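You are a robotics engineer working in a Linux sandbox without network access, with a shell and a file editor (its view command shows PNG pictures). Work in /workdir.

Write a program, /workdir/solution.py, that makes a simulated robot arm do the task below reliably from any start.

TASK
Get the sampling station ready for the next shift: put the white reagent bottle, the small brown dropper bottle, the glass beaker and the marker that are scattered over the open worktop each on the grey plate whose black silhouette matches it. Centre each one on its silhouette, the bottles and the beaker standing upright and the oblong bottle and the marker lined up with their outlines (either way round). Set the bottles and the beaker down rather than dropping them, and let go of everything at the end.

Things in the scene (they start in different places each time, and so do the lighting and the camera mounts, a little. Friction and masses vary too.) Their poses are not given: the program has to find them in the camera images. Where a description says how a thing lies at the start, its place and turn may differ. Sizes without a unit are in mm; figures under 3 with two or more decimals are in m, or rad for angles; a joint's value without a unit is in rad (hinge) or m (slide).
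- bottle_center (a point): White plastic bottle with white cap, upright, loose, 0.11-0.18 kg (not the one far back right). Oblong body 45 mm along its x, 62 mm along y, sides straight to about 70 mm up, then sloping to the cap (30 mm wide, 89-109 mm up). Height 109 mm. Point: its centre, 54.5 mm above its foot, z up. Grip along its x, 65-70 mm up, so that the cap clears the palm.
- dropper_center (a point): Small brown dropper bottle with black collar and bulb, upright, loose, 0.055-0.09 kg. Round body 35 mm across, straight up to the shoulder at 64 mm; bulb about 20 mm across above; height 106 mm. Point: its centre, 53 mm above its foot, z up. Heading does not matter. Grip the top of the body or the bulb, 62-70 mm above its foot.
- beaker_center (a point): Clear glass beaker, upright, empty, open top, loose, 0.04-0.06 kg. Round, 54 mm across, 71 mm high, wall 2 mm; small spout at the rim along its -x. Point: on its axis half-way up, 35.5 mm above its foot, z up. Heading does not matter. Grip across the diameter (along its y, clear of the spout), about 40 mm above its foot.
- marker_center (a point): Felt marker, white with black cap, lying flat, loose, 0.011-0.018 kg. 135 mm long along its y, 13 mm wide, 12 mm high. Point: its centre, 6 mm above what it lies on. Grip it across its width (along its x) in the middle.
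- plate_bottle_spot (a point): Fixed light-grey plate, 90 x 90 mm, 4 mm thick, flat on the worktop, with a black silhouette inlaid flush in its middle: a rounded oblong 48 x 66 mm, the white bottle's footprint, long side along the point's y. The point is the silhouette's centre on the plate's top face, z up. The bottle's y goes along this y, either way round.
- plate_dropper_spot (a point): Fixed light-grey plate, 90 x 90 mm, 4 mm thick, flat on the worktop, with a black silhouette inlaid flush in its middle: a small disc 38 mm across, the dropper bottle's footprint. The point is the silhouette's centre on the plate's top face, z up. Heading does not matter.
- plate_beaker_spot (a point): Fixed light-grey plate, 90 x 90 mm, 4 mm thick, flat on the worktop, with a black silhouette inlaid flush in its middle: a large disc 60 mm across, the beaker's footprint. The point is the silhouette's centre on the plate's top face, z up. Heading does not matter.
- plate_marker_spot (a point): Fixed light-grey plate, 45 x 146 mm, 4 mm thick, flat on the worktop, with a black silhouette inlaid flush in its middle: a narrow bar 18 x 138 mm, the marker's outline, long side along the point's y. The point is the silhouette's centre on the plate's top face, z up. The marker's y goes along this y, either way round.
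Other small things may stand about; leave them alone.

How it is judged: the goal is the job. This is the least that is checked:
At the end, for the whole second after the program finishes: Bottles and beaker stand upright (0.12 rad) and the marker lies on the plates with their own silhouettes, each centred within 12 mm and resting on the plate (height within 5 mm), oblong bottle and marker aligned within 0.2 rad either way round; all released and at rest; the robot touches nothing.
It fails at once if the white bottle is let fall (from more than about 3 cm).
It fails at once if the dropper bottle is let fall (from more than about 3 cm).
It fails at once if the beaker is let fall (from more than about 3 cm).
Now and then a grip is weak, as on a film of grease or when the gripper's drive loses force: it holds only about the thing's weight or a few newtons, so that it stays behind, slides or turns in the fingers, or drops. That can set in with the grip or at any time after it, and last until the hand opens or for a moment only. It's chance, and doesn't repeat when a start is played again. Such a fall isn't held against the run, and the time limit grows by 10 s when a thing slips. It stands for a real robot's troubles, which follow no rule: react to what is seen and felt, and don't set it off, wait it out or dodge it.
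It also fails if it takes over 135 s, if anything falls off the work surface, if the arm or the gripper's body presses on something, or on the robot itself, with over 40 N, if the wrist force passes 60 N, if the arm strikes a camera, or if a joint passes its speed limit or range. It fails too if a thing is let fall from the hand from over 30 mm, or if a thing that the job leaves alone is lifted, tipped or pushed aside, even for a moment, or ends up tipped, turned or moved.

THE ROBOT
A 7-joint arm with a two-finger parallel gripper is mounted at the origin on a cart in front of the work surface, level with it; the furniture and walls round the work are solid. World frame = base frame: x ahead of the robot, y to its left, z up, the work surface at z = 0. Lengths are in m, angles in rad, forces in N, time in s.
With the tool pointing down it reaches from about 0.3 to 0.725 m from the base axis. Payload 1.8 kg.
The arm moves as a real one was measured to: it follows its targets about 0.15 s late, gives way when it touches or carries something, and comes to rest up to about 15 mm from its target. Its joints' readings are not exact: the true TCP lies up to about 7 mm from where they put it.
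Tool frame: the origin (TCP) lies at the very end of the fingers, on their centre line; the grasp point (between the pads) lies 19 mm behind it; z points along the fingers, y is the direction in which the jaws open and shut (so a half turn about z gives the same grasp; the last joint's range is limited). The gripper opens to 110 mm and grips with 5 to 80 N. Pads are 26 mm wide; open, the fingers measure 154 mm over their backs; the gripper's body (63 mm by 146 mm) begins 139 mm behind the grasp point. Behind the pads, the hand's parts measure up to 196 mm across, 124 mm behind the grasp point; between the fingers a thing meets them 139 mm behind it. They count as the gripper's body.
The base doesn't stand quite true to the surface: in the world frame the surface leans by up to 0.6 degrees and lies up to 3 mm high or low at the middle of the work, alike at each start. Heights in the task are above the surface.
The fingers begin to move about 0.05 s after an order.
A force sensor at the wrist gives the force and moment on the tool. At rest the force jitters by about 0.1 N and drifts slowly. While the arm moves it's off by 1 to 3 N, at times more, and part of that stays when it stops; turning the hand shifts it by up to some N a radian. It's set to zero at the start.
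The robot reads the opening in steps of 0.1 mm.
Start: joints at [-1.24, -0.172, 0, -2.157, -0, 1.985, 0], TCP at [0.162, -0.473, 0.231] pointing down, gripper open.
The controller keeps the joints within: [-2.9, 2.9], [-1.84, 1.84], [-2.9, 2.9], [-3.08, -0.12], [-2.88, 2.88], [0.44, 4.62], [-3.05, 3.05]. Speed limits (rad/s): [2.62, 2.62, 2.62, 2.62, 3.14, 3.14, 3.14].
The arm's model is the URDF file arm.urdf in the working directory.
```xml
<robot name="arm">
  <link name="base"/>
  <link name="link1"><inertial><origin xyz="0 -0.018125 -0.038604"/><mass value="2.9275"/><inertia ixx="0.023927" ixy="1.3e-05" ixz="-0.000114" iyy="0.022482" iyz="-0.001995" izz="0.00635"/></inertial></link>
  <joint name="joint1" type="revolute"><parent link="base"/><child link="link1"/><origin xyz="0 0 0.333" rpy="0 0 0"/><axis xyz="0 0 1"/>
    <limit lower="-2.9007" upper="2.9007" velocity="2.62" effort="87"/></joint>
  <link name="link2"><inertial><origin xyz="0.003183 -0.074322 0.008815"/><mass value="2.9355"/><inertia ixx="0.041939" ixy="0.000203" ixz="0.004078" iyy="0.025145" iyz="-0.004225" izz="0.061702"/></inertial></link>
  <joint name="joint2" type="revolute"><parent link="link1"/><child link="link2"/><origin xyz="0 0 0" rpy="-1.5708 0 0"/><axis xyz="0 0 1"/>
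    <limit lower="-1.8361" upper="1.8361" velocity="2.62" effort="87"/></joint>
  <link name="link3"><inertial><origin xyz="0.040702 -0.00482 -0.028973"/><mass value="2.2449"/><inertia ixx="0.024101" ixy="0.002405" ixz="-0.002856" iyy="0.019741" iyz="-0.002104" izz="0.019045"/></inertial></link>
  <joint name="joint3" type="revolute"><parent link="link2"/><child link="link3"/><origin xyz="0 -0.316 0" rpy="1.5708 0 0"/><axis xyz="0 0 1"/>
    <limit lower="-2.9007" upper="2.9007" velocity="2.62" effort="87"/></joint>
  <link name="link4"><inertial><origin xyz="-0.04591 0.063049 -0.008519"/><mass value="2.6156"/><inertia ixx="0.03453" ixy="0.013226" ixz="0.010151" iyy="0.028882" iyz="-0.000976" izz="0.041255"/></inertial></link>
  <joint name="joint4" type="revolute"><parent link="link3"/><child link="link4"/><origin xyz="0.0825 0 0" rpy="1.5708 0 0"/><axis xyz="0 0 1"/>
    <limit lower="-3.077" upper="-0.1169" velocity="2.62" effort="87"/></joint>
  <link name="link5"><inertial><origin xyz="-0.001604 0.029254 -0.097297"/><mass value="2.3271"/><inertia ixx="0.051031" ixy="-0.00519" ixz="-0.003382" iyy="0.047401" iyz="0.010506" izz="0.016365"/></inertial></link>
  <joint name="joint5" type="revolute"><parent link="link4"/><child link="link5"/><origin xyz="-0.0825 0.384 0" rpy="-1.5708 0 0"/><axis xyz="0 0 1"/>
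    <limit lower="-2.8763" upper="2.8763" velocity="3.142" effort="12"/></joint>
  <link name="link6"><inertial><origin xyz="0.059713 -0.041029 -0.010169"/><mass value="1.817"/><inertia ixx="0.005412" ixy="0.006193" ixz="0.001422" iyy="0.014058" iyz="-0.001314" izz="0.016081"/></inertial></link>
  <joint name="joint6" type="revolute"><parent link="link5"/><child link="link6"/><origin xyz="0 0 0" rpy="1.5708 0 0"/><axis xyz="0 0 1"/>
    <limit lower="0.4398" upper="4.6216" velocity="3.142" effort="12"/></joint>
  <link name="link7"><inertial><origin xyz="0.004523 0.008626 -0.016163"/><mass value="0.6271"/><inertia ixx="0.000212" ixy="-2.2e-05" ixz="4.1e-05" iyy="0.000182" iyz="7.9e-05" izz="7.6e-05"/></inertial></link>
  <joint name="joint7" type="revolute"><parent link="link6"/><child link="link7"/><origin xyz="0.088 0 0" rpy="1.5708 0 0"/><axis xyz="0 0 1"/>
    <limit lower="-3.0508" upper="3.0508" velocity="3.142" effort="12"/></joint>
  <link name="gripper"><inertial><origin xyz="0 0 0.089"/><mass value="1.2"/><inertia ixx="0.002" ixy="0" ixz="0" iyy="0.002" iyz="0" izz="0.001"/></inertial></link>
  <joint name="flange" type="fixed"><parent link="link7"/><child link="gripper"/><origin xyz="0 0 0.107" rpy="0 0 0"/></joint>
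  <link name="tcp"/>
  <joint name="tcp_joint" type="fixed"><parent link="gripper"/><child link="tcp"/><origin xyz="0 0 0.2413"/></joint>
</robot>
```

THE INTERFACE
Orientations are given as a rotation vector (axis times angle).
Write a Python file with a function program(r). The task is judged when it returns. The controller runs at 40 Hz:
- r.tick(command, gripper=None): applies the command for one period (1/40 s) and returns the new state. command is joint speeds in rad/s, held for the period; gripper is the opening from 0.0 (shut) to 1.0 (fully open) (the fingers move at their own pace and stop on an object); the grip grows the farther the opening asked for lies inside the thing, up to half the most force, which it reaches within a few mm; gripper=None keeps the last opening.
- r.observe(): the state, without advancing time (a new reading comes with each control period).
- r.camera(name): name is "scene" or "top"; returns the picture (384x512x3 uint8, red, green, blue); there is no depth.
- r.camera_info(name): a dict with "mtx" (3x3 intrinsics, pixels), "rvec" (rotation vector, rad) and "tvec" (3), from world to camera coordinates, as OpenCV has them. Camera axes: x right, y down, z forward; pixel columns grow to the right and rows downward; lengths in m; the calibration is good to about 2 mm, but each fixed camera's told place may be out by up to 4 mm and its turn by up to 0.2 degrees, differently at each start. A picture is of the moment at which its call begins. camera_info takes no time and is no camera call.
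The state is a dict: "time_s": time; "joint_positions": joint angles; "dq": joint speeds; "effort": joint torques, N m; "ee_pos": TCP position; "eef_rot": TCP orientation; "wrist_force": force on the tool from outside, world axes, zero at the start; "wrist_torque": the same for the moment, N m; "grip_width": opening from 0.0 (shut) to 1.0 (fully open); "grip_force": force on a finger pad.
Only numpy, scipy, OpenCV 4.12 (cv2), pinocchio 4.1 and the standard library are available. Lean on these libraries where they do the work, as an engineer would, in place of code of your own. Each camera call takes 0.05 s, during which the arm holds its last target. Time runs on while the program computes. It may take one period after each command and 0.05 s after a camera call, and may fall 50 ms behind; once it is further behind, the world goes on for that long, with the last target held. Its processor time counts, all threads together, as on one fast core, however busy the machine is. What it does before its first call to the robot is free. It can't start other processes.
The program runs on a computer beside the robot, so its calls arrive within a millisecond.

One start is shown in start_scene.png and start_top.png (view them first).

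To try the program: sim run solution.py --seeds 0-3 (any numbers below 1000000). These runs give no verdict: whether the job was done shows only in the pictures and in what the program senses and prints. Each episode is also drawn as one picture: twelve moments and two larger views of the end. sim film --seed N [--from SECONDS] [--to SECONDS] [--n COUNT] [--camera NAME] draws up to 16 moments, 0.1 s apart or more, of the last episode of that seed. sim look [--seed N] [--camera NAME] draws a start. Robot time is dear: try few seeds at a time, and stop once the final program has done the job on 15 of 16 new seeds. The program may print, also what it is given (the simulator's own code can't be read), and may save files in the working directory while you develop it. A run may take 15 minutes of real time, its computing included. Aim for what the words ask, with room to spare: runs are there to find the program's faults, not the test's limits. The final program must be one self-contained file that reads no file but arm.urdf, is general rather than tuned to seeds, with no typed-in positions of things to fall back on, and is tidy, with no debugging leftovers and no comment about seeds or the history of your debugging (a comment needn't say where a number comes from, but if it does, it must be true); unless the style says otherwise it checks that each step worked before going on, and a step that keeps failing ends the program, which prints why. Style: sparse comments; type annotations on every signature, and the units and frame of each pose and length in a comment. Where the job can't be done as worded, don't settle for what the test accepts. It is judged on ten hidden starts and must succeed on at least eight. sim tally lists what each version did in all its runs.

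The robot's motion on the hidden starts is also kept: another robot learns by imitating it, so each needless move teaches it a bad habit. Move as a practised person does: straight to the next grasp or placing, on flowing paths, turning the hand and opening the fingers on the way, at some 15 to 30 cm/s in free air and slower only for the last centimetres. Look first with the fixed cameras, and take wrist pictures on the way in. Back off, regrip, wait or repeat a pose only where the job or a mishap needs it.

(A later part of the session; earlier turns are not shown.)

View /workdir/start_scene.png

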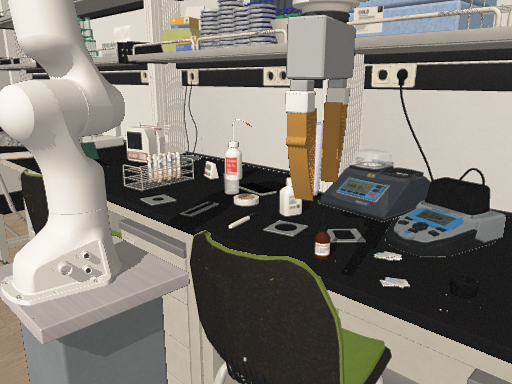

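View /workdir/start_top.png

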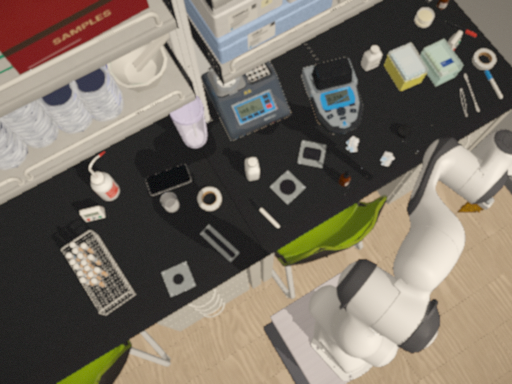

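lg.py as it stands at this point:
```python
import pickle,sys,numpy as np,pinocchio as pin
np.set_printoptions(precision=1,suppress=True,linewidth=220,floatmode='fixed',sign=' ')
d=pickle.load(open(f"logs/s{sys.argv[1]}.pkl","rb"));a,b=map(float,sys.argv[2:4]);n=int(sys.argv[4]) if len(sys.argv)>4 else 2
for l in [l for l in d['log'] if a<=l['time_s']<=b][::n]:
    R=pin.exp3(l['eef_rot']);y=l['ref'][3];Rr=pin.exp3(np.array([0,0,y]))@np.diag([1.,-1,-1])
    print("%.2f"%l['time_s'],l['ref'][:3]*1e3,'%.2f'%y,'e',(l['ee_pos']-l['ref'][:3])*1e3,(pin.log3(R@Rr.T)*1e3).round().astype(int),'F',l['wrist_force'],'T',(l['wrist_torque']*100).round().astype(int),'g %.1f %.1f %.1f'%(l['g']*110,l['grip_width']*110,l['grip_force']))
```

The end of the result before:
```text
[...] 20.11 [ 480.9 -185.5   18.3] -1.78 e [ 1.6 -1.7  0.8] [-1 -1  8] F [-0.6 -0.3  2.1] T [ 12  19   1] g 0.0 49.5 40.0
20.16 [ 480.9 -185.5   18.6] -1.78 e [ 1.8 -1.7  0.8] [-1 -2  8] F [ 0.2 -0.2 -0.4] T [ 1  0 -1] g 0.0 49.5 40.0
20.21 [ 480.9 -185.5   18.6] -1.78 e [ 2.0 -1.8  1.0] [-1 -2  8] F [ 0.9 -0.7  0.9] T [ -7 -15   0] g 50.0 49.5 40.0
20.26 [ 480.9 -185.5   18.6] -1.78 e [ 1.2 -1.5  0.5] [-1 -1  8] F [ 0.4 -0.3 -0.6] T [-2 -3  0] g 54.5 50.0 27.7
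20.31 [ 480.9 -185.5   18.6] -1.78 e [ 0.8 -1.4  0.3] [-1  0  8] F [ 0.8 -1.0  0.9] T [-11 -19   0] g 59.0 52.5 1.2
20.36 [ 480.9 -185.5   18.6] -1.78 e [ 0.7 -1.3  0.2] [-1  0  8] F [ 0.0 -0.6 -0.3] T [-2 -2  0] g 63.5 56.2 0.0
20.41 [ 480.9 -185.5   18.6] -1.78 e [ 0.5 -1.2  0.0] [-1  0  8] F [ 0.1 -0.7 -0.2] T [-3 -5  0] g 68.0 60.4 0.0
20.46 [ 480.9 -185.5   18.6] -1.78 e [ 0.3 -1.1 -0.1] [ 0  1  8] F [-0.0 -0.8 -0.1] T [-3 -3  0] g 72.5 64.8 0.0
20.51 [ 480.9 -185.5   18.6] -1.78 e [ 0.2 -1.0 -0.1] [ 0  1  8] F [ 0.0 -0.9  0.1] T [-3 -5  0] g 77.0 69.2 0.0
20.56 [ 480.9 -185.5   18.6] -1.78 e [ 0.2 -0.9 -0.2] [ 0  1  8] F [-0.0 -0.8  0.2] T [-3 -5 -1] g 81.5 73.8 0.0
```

```bash
cd /workdir; cat > lj.py <<'E'
import pickle,sys
exec(open('vis.py').read()+open('rest.py').read())
np.set_printoptions(precision=0,suppress=True,linewidth=220,floatmode='fixed',sign=' ')
d=pickle.load(open(f"logs/s{sys.argv[1]}.pkl","rb"));a,b=map(float,sys.argv[2:4]);n=int(sys.argv[4]);L=d['log']
class R:
    def observe(s): return L[0]
arm=Arm(R());q=arm.q;qt=arm.q.copy();H=[q]*3
for i,l in enumerate(L):
    q=arm.solve(l['ref'],q);qt=qt+l['cmd']/40;H.append(q)
    if a<=l['time_s']<=b and i%n==0: print("%.2f"%l['time_s'],l['ref']*1e3,'q',q*100,'err',(H[-4]-l['joint_positions'])*1e3,'lead',(qt-l['joint_positions'])*1e3,l['wrist_force'])
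E
python lj.py 5 20.5 29 5
```

```text
20.60 [  406.   373.    52.  1308.] q [  74.   20.    0. -220.   -0.  240.  -56.] err [ 3.  5. -1.  5. -0. -3.  1.] lead [ 15.  11. -11.  -4.  -4.  31.  25.] [ 0. -3. -1.]
20.73 [  406.   374.    48.  1308.] q [  74.   20.    0. -220.   -0.  241.  -56.] err [-0.  5. -1.  3. -0.  0.  0.] lead [ 12.  12. -11.  -4.  -4.  33.  24.] [ 0. -4. -1.]
20.85 [  406.   374.    45.  1308.] q [  74.   21.    0. -220.   -0.  241.  -56.] err [-0.  2. -1.  2. -0.  1.  1.] lead [ 11.  11. -11.  -5.  -5.  34.  24.] [ 1. -3. -0.]
20.98 [  406.   374.    42.  1308.] q [  74.   22.    0. -220.   -0.  242.  -56.] err [-0.  2. -0. -0.  0.  3.  1.] lead [ 11. -15. -10. -10.  -4.  16.  24.] [-1. -5.  6.]
21.10 [  406.   374.    44.  1308.] q [  74.   21.    0. -220.   -0.  241.  -56.] err [-0.  3. -0.  0. -0.  1.  1.] lead [ 11.   1. -10.   0.  -5.  -6.  25.] [ 0. -3. -0.]
21.23 [  406.   374.    44.  1308.] q [  74.   21.    0. -220.   -0.  241.  -56.] err [-0.  1. -0.  0. -0. -1.  1.] lead [ 11.  -5. -10.  -1.  -5. -10.  25.] [ 1. -4. -0.]
21.35 [  406.   374.    44.  1308.] q [  74.   21.    0. -220.   -0.  241.  -56.] err [-0.  1.  0.  1. -0. -1.  1.] lead [ 11.  -5. -10.  -1.  -4. -10.  25.] [ 1. -3.  0.]
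21.48 [  406.   374.    44.  1308.] q [  74.   21.    0. -220.   -0.  241.  -56.] err [-0.  1.  0.  0. -0. -1.  1.] lead [ 11.  -5. -10.  -1.  -4. -10.  25.] [ 1. -3.  0.]
21.60 [  406.   374.    44.  1308.] q [  74.   21.    0. -220.   -0.  241.  -56.] err [-0.  1.  0.  0. -0. -1.  1.] lead [ 11.  -8. -10.  -1.  -4. -16.  25.] [ 0. -3.  0.]
21.73 [  406.   374.    48.  1308.] q [  74.   20.    0. -220.   -0.  241.  -56.] err [-0. -0.  0.  1. -0. -3.  1.] lead [ 11. -31. -10.   5.  -4. -53.  25.] [ 1. -3. -0.]
21.85 [  406.   374.    60.  1308.] q [  74.   18.    0. -220.   -0.  238.  -56.] err [ -0.  -5.   0.   2.  -0. -10.   0.] lead [ 11. -51. -10.  18.  -4. -93.  25.] [ 1. -3. -2.]
21.98 [  406.   374.    78.  1308.] q [  74.   15.    0. -218.   -0.  234.  -56.] err [-0. -7.  0. -3.  0. -7.  0.] lead [  11.  -54.  -10.   23.   -4. -103.   25.] [-0. -3. -1.]
22.10 [  406.   374.    98.  1308.] q [  74.   12.    0. -217.   -0.  229.  -56.] err [-0. -4.  0. -7. -0.  1.  0.] lead [ 11. -46. -10.  24.  -4. -96.  25.] [ 1. -3. -0.]
22.23 [  407.   373.   117.  1301.] q [  74.   10.    0. -215.   -0.  224.  -56.] err [-0.  1.  0. -5. -0.  5.  0.] lead [  2. -23.  -7.  36.  -4. -88.  42.] [ 1. -3.  0.]
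22.35 [  413.   372.   131.  1244.] q [  73.    9.    0. -212.   -0.  221.  -51.] err [-4.  5.  3. -0. -0.  6.  4.] lead [-28.  27.   6.  66.  -1. -71. 130.] [-1. -2.  1.]
22.48 [  428.   370.   136.  1111.] q [  71.   11.    0. -208.   -0.  219.  -40.] err [-7. 11.  5.  6. -0.  4.  9.] lead [-45.  77.  12. 102.   1. -61. 235.] [-2. -2.  1.]
22.60 [ 447.  366.  136.  939.] q [  69.   14.    0. -203.   -0.  217.  -25.] err [-4. 14.  5. 11. -0. -1.  4.] lead [-44.  87.  14. 116.   1. -65. 269.] [-1. -4.  1.]
22.73 [ 467.  362.  135.  764.] q [  66.   18.    0. -198.   -0.  216.  -10.] err [-2.  5.  5.  6. -0. -5. -4.] lead [-41.  86.  14. 115.   0. -68. 262.] [-0. -2.  1.]
22.85 [ 486.  359.  130.  589.] q [  64.   23.    0. -193.   -0.  216.    5.] err [-3. -1.  5.  0. -0. -4. -9.] lead [-40.  91.  15. 107.   0. -51. 258.] [-1. -3.  0.]
22.98 [ 506.  355.  119.  414.] q [  61.   28.    0. -189.   -0.  217.   20.] err [ -4.  -2.   5.  -3.  -0.  -0. -10.] lead [-40.  95.  15.  94.   0.  -7. 257.] [-1. -2. -0.]
23.10 [ 525.  352.  105.  239.] q [  59.   33.    0. -184.   -0.  218.   35.] err [ -4.  -2.   5.  -4.  -0.   8. -10.] lead [-39.  97.  16.  95.   0.  10. 258.] [-1. -3. -1.]
23.23 [ 545.  348.   91.   64.] q [  57.   39.    0. -179.   -0.  218.   50.] err [-3. -1.  5. -2. -0.  3. -8.] lead [-38. 100.  16. 106.  -0.   1. 259.] [-2. -2.  1.]
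23.35 [ 564.  344.   78. -111.] q [  55.   45.    0. -174.   -0.  219.   66.] err [-3. -1.  5. -1. -0.  1. -7.] lead [-37. 105.  16. 116.  -0.  -6. 260.] [-1. -2.  0.]
23.48 [ 584.  341.   64. -285.] q [  53.   51.    0. -168.   -0.  219.   81.] err [-3. -0.  5. -1.  0.  1. -6.] lead [-35. 107.  17. 124.  -1. -10. 257.] [-2. -1.  1.]
23.60 [ 600.  338.   49. -429.] q [  51.   57.    0. -162.   -0.  219.   94.] err [-3. -0.  5. -2.  0.  2. -8.] lead [-26.  90.  16.  93.  -2.   4. 196.] [-3. -2.  0.]
23.77 [ 608.  336.   32. -501.] q [  51.   61.    0. -160.   -0.  221.  101.] err [  0. -22.   5. -18.   0.  -1. -37.] lead [-14.  40.  16.  33.  -4.  22.  53.] [-1. -0. -1.]
23.90 [ 610.  336.   20. -514.] q [  50.   64.   -0. -159.   -0.  223.  102.] err [ -3. -15.   5. -12.   0.   1. -19.] lead [-14.  12.  17.   4.  -5.  25.   3.] [-0.  0. -1.]
24.02 [ 610.  336.   14. -514.] q [  50.   65.    0. -159.   -0.  224.  102.] err [ -4.  -7.   4. -12.  -0.   7. -16.] lead [-15.   9.  17.   2.  -5.  23.  -4.] [-1. -1. -0.]
24.15 [ 611.  336.   10. -514.] q [  50.   65.    0. -159.   -0.  225.  102.] err [ -4.  -3.   4. -12.  -0.  11. -16.] lead [-16.  13.  18.  -1.  -5.  29.  -7.] [-1. -2.  0.]
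24.27 [ 611.  336.    6. -514.] q [  50.   66.    0. -159.   -0.  225.  102.] err [ -4.  -2.   4. -12.  -0.  12. -16.] lead [-17.  12.  19.  -6.  -5.  34. -10.] [-1. -1.  0.]
24.40 [ 611.  336.    3. -514.] q [  50.   67.    0. -159.   -0.  226.  102.] err [ -4.  -5.   4. -13.  -0.  10. -16.] lead [-18.   6.  20. -12.  -5.  36. -13.] [-1. -0. -0.]
24.52 [ 611.  336.    4. -514.] q [  50.   66.    0. -159.   -0.  226.  102.] err [ -4.  -3.   4. -13.  -0.  11. -16.] lead [-19. -27.  21. -23.  -4.   4. -15.] [-3. -2.  7.]
24.65 [ 611.  336.    6. -514.] q [  50.   66.    0. -159.   -0.  225.  102.] err [ -4.  -6.   4. -12.   0.   4. -16.] lead [-20. -12.  22. -18.  -5.  -5. -18.] [ 0. -1.  1.]
24.77 [ 611.  336.    6. -514.] q [  50.   66.   -0. -159.   -0.  225.  102.] err [ -4.  -6.   4. -10.  -0.   4. -16.] lead [-21. -16.  23. -19.  -5.  -5. -20.] [-0. -1. -0.]
24.90 [ 611.  336.    6. -514.] q [  50.   66.    0. -159.   -0.  225.  102.] err [ -4.  -6.   4.  -9.  -0.   4. -14.] lead [-22. -17.  24. -21.  -5.  -4. -21.] [-0. -1.  0.]
25.02 [ 611.  336.    6. -514.] q [  50.   66.   -0. -159.   -0.  225.  102.] err [ -4.  -6.   4.  -9.   0.   4. -12.] lead [-23. -18.  24. -23.  -5.  -3. -21.] [-0. -1. -0.]
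25.15 [ 611.  336.    6. -514.] q [  50.   66.    0. -159.   -0.  225.  102.] err [-3. -6.  3. -9. -0.  4. -9.] lead [-23. -20.  25. -25.  -5.  -2. -21.] [-0. -1. -0.]
25.27 [ 611.  336.    6. -514.] q [  50.   66.    0. -159.   -0.  225.  102.] err [-2. -6.  2. -9. -0.  4. -7.] lead [-23. -26.  24. -27.  -5. -11. -21.] [-0. -1.  0.]
25.40 [ 611.  337.   11. -514.] q [  50.   65.    0. -159.   -0.  224.  102.] err [-1. -7.  1. -9. -0.  1. -5.] lead [-23. -46.  24. -28.  -4. -35. -23.] [-1. -1. -1.]
25.52 [ 611.  334.   24. -502.] q [  50.   63.   -0. -159.   -0.  222.  100.] err [-1. -8.  1. -6. -0. -7. -2.] lead [-35. -86.  25. -67.   1. -41. -88.] [-1. -0. -2.]
25.65 [ 609.  319.   39. -446.] q [  48.   58.   -0. -163.   -0.  221.   93.] err [ -2. -10.   1. -11.  -0.  -3.   8.] lead [ -59. -137.   28. -161.    2.    7. -187.] [ 1.  1. -1.]
25.77 [ 604.  291.   51. -340.] q [  45.   52.   -0. -171.   -0.  222.   79.] err [-1. -4.  1. -7. -0.  1. 18.] lead [ -73. -146.   30. -204.    1.   72. -262.] [-0. -0.  3.]
25.90 [ 599.  257.   58. -214.] q [  41.   45.   -0. -179.   -0.  225.   62.] err [ 3.  6.  1.  6. -0. 10. 31.] lead [ -72. -122.   30. -184.    1.  100. -271.] [-2. -1. -0.]
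26.02 [593. 223.  60. -85.] q [  36.   40.   -0. -187.   -0.  227.   44.] err [ 6. 13.  0. 20. -0. -3. 40.] lead [ -73.  -97.   31. -154.    1.   90. -268.] [-1. -2.  1.]
26.15 [ 587.  189.   58.   44.] q [  31.   36.   -0. -194.   -0.  230.   27.] err [  4.  15.  -0.  26.  -0. -10.  41.] lead [ -78.  -76.   30. -131.    1.   86. -268.] [-3. -1.  1.]
26.27 [ 582.  157.   51.  165.] q [  26.   33.   -0. -201.   -0.  233.   10.] err [  2.  15.  -1.  28.  -0. -12.  41.] lead [ -72.  -44.   30. -102.    1.   85. -239.] [-2. -0.  1.]
26.40 [ 578.  135.   39.  246.] q [  23.   33.   -0. -205.   -0.  237.   -2.] err [  4.  16.  -1.  30.  -0. -13.  47.] lead [ -43.   -1.   27.  -53.    2.   76. -130.] [-1. -4.  1.]
26.57 [ 577.  128.   27.  273.] q [  22.   34.   -0. -206.   -0.  240.   -5.] err [  9.  16.  -2.  42.  -0. -26.  63.] lead [-16.  21.  22.   1.   3.  38. -13.] [-1. -3. -1.]
26.70 [ 577.  127.   21.  275.] q [  22.   35.   -0. -206.   -0.  242.   -6.] err [  3.  18.  -7.  36.  -0. -20.  47.] lead [-18.  15.  15.   3.   3.  24.   2.] [-1. -1. -1.]
26.82 [ 577.  127.   17.  275.] q [  22.   36.   -0. -206.   -0.  242.   -6.] err [  3.  18.  -8.  35.  -0. -17.  46.] lead [-17.  19.  12.   5.   3.  23.   4.] [-1. -2.  0.]
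26.95 [ 577.  126.   13.  275.] q [  22.   37.   -0. -207.   -0.  243.   -6.] err [  6.  17.  -8.  34.  -0. -14.  46.] lead [-12.  20.  10.   7.   3.  24.   6.] [-0. -2.  0.]
27.07 [ 577.  126.   10.  275.] q [  22.   37.   -0. -207.   -0.  244.   -6.] err [  8.  15.  -8.  33.   0. -13.  46.] lead [-9. 21.  8.  9.  3. 22.  8.] [-4. -2. 14.]
27.20 [ 577.  126.    8.  275.] q [  22.   37.   -0. -207.   -0.  244.   -6.] err [ 8. 19. -8. 32. -0. -7. 46.] lead [-7. 16.  6.  8.  3. 16. 11.] [-1. -2.  5.]
27.32 [ 577.  126.    8.  275.] q [  22.   37.   -0. -207.   -0.  244.   -6.] err [ 8. 20. -8. 31. -0. -6. 46.] lead [-5. 23.  4. 12.  3. 17. 14.] [-1. -2.  4.]
27.45 [ 577.  126.    8.  275.] q [  22.   37.   -0. -207.   -0.  244.   -6.] err [ 8. 18. -8. 30. -0. -7. 46.] lead [-3. 23.  2. 13.  3. 14. 16.] [-2. -1.  6.]
27.57 [ 577.  126.    8.  275.] q [  22.   37.   -0. -207.   -0.  244.   -6.] err [ 8. 17. -8. 29. -0. -7. 46.] lead [-1. 25. -0. 15.  3. 12. 19.] [-1. -1.  5.]
27.70 [ 577.  126.    9.  275.] q [  22.   37.    0. -207.   -0.  244.   -6.] err [ 8. 16. -9. 28. -1. -7. 46.] lead [ 1. 18. -3. 15.  2. -1. 21.] [-2.  1.  6.]
27.82 [ 577.  126.   14.  275.] q [  22.   36.    0. -207.   -0.  243.   -6.] err [  6.  12.  -9.  27.  -1. -10.  44.] lead [  1. -16.  -5.  16.   2. -61.  22.] [-3.  0.  4.]
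27.95 [ 577.  126.   27.  275.] q [  22.   34.    0. -206.   -0.  240.   -6.] err [  6.   0.  -8.  23.  -1. -13.  42.] lead [   2.  -38.   -6.   30.    2. -101.   22.] [-1. -2. -1.]
28.07 [ 578.  126.   46.  274.] q [  21.   31.   -0. -205.   -0.  236.   -6.] err [  6. -13.  -5.   9.  -1.  -6.  42.] lead [   1.  -48.   -4.   27.    2. -105.   22.] [-2. -2. -0.]
28.20 [ 579.  121.   66.  270.] q [  21.   28.    0. -204.   -0.  232.   -6.] err [  4. -17.  -2.  -4.  -1.   5.  41.] lead [-21. -45.  -1.  25.   3. -97.  13.] [-0. -1.  0.]
28.32 [ 584.  104.   86.  256.] q [  18.   25.    0. -202.   -0.  227.   -8.] err [ -6. -13.   4.  -7.  -1.  10.  33.] lead [-56. -30.   8.  38.   4. -95.  -3.] [-1. -0.  1.]
28.45 [ 592.   79.  107.  234.] q [  13.   23.    0. -199.   -0.  222.  -10.] err [-9. -9.  7. -3. -1. 10. 14.] lead [ -69.  -14.   14.   57.    3. -100.  -22.] [-0. -1. -1.]
28.57 [ 600.   51.  127.  210.] q [   8.   22.    0. -195.   -0.  217.  -12.] err [-7. -8.  8. -1. -1.  9.  3.] lead [ -66.   -1.   16.   74.    3. -105.  -30.] [-2. -1. -0.]
28.70 [ 608.   25.  145.  187.] q [   4.   22.    0. -190.   -0.  212.  -15.] err [-6. -7.  8. -1. -1.  7. -1.] lead [-56.  11.  17.  76.   1. -97. -28.] [-2. -3. -1.]
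28.82 [ 613.    7.  156.  172.] q [   1.   22.    0. -187.   -0.  209.  -16.] err [-5. -6.  8. -2. -1.  9. -2.] lead [-31.  20.  17.  56.  -1. -66. -19.] [-1. -4.  1.]
28.95 [ 615.    1.  160.  167.] q [   0.   22.    0. -185.   -0.  208.  -16.] err [-5. -3.  8. -2. -1. 11. -2.] lead [-12.  19.  15.  30.  -1. -36. -14.] [-1. -4.  0.]
```

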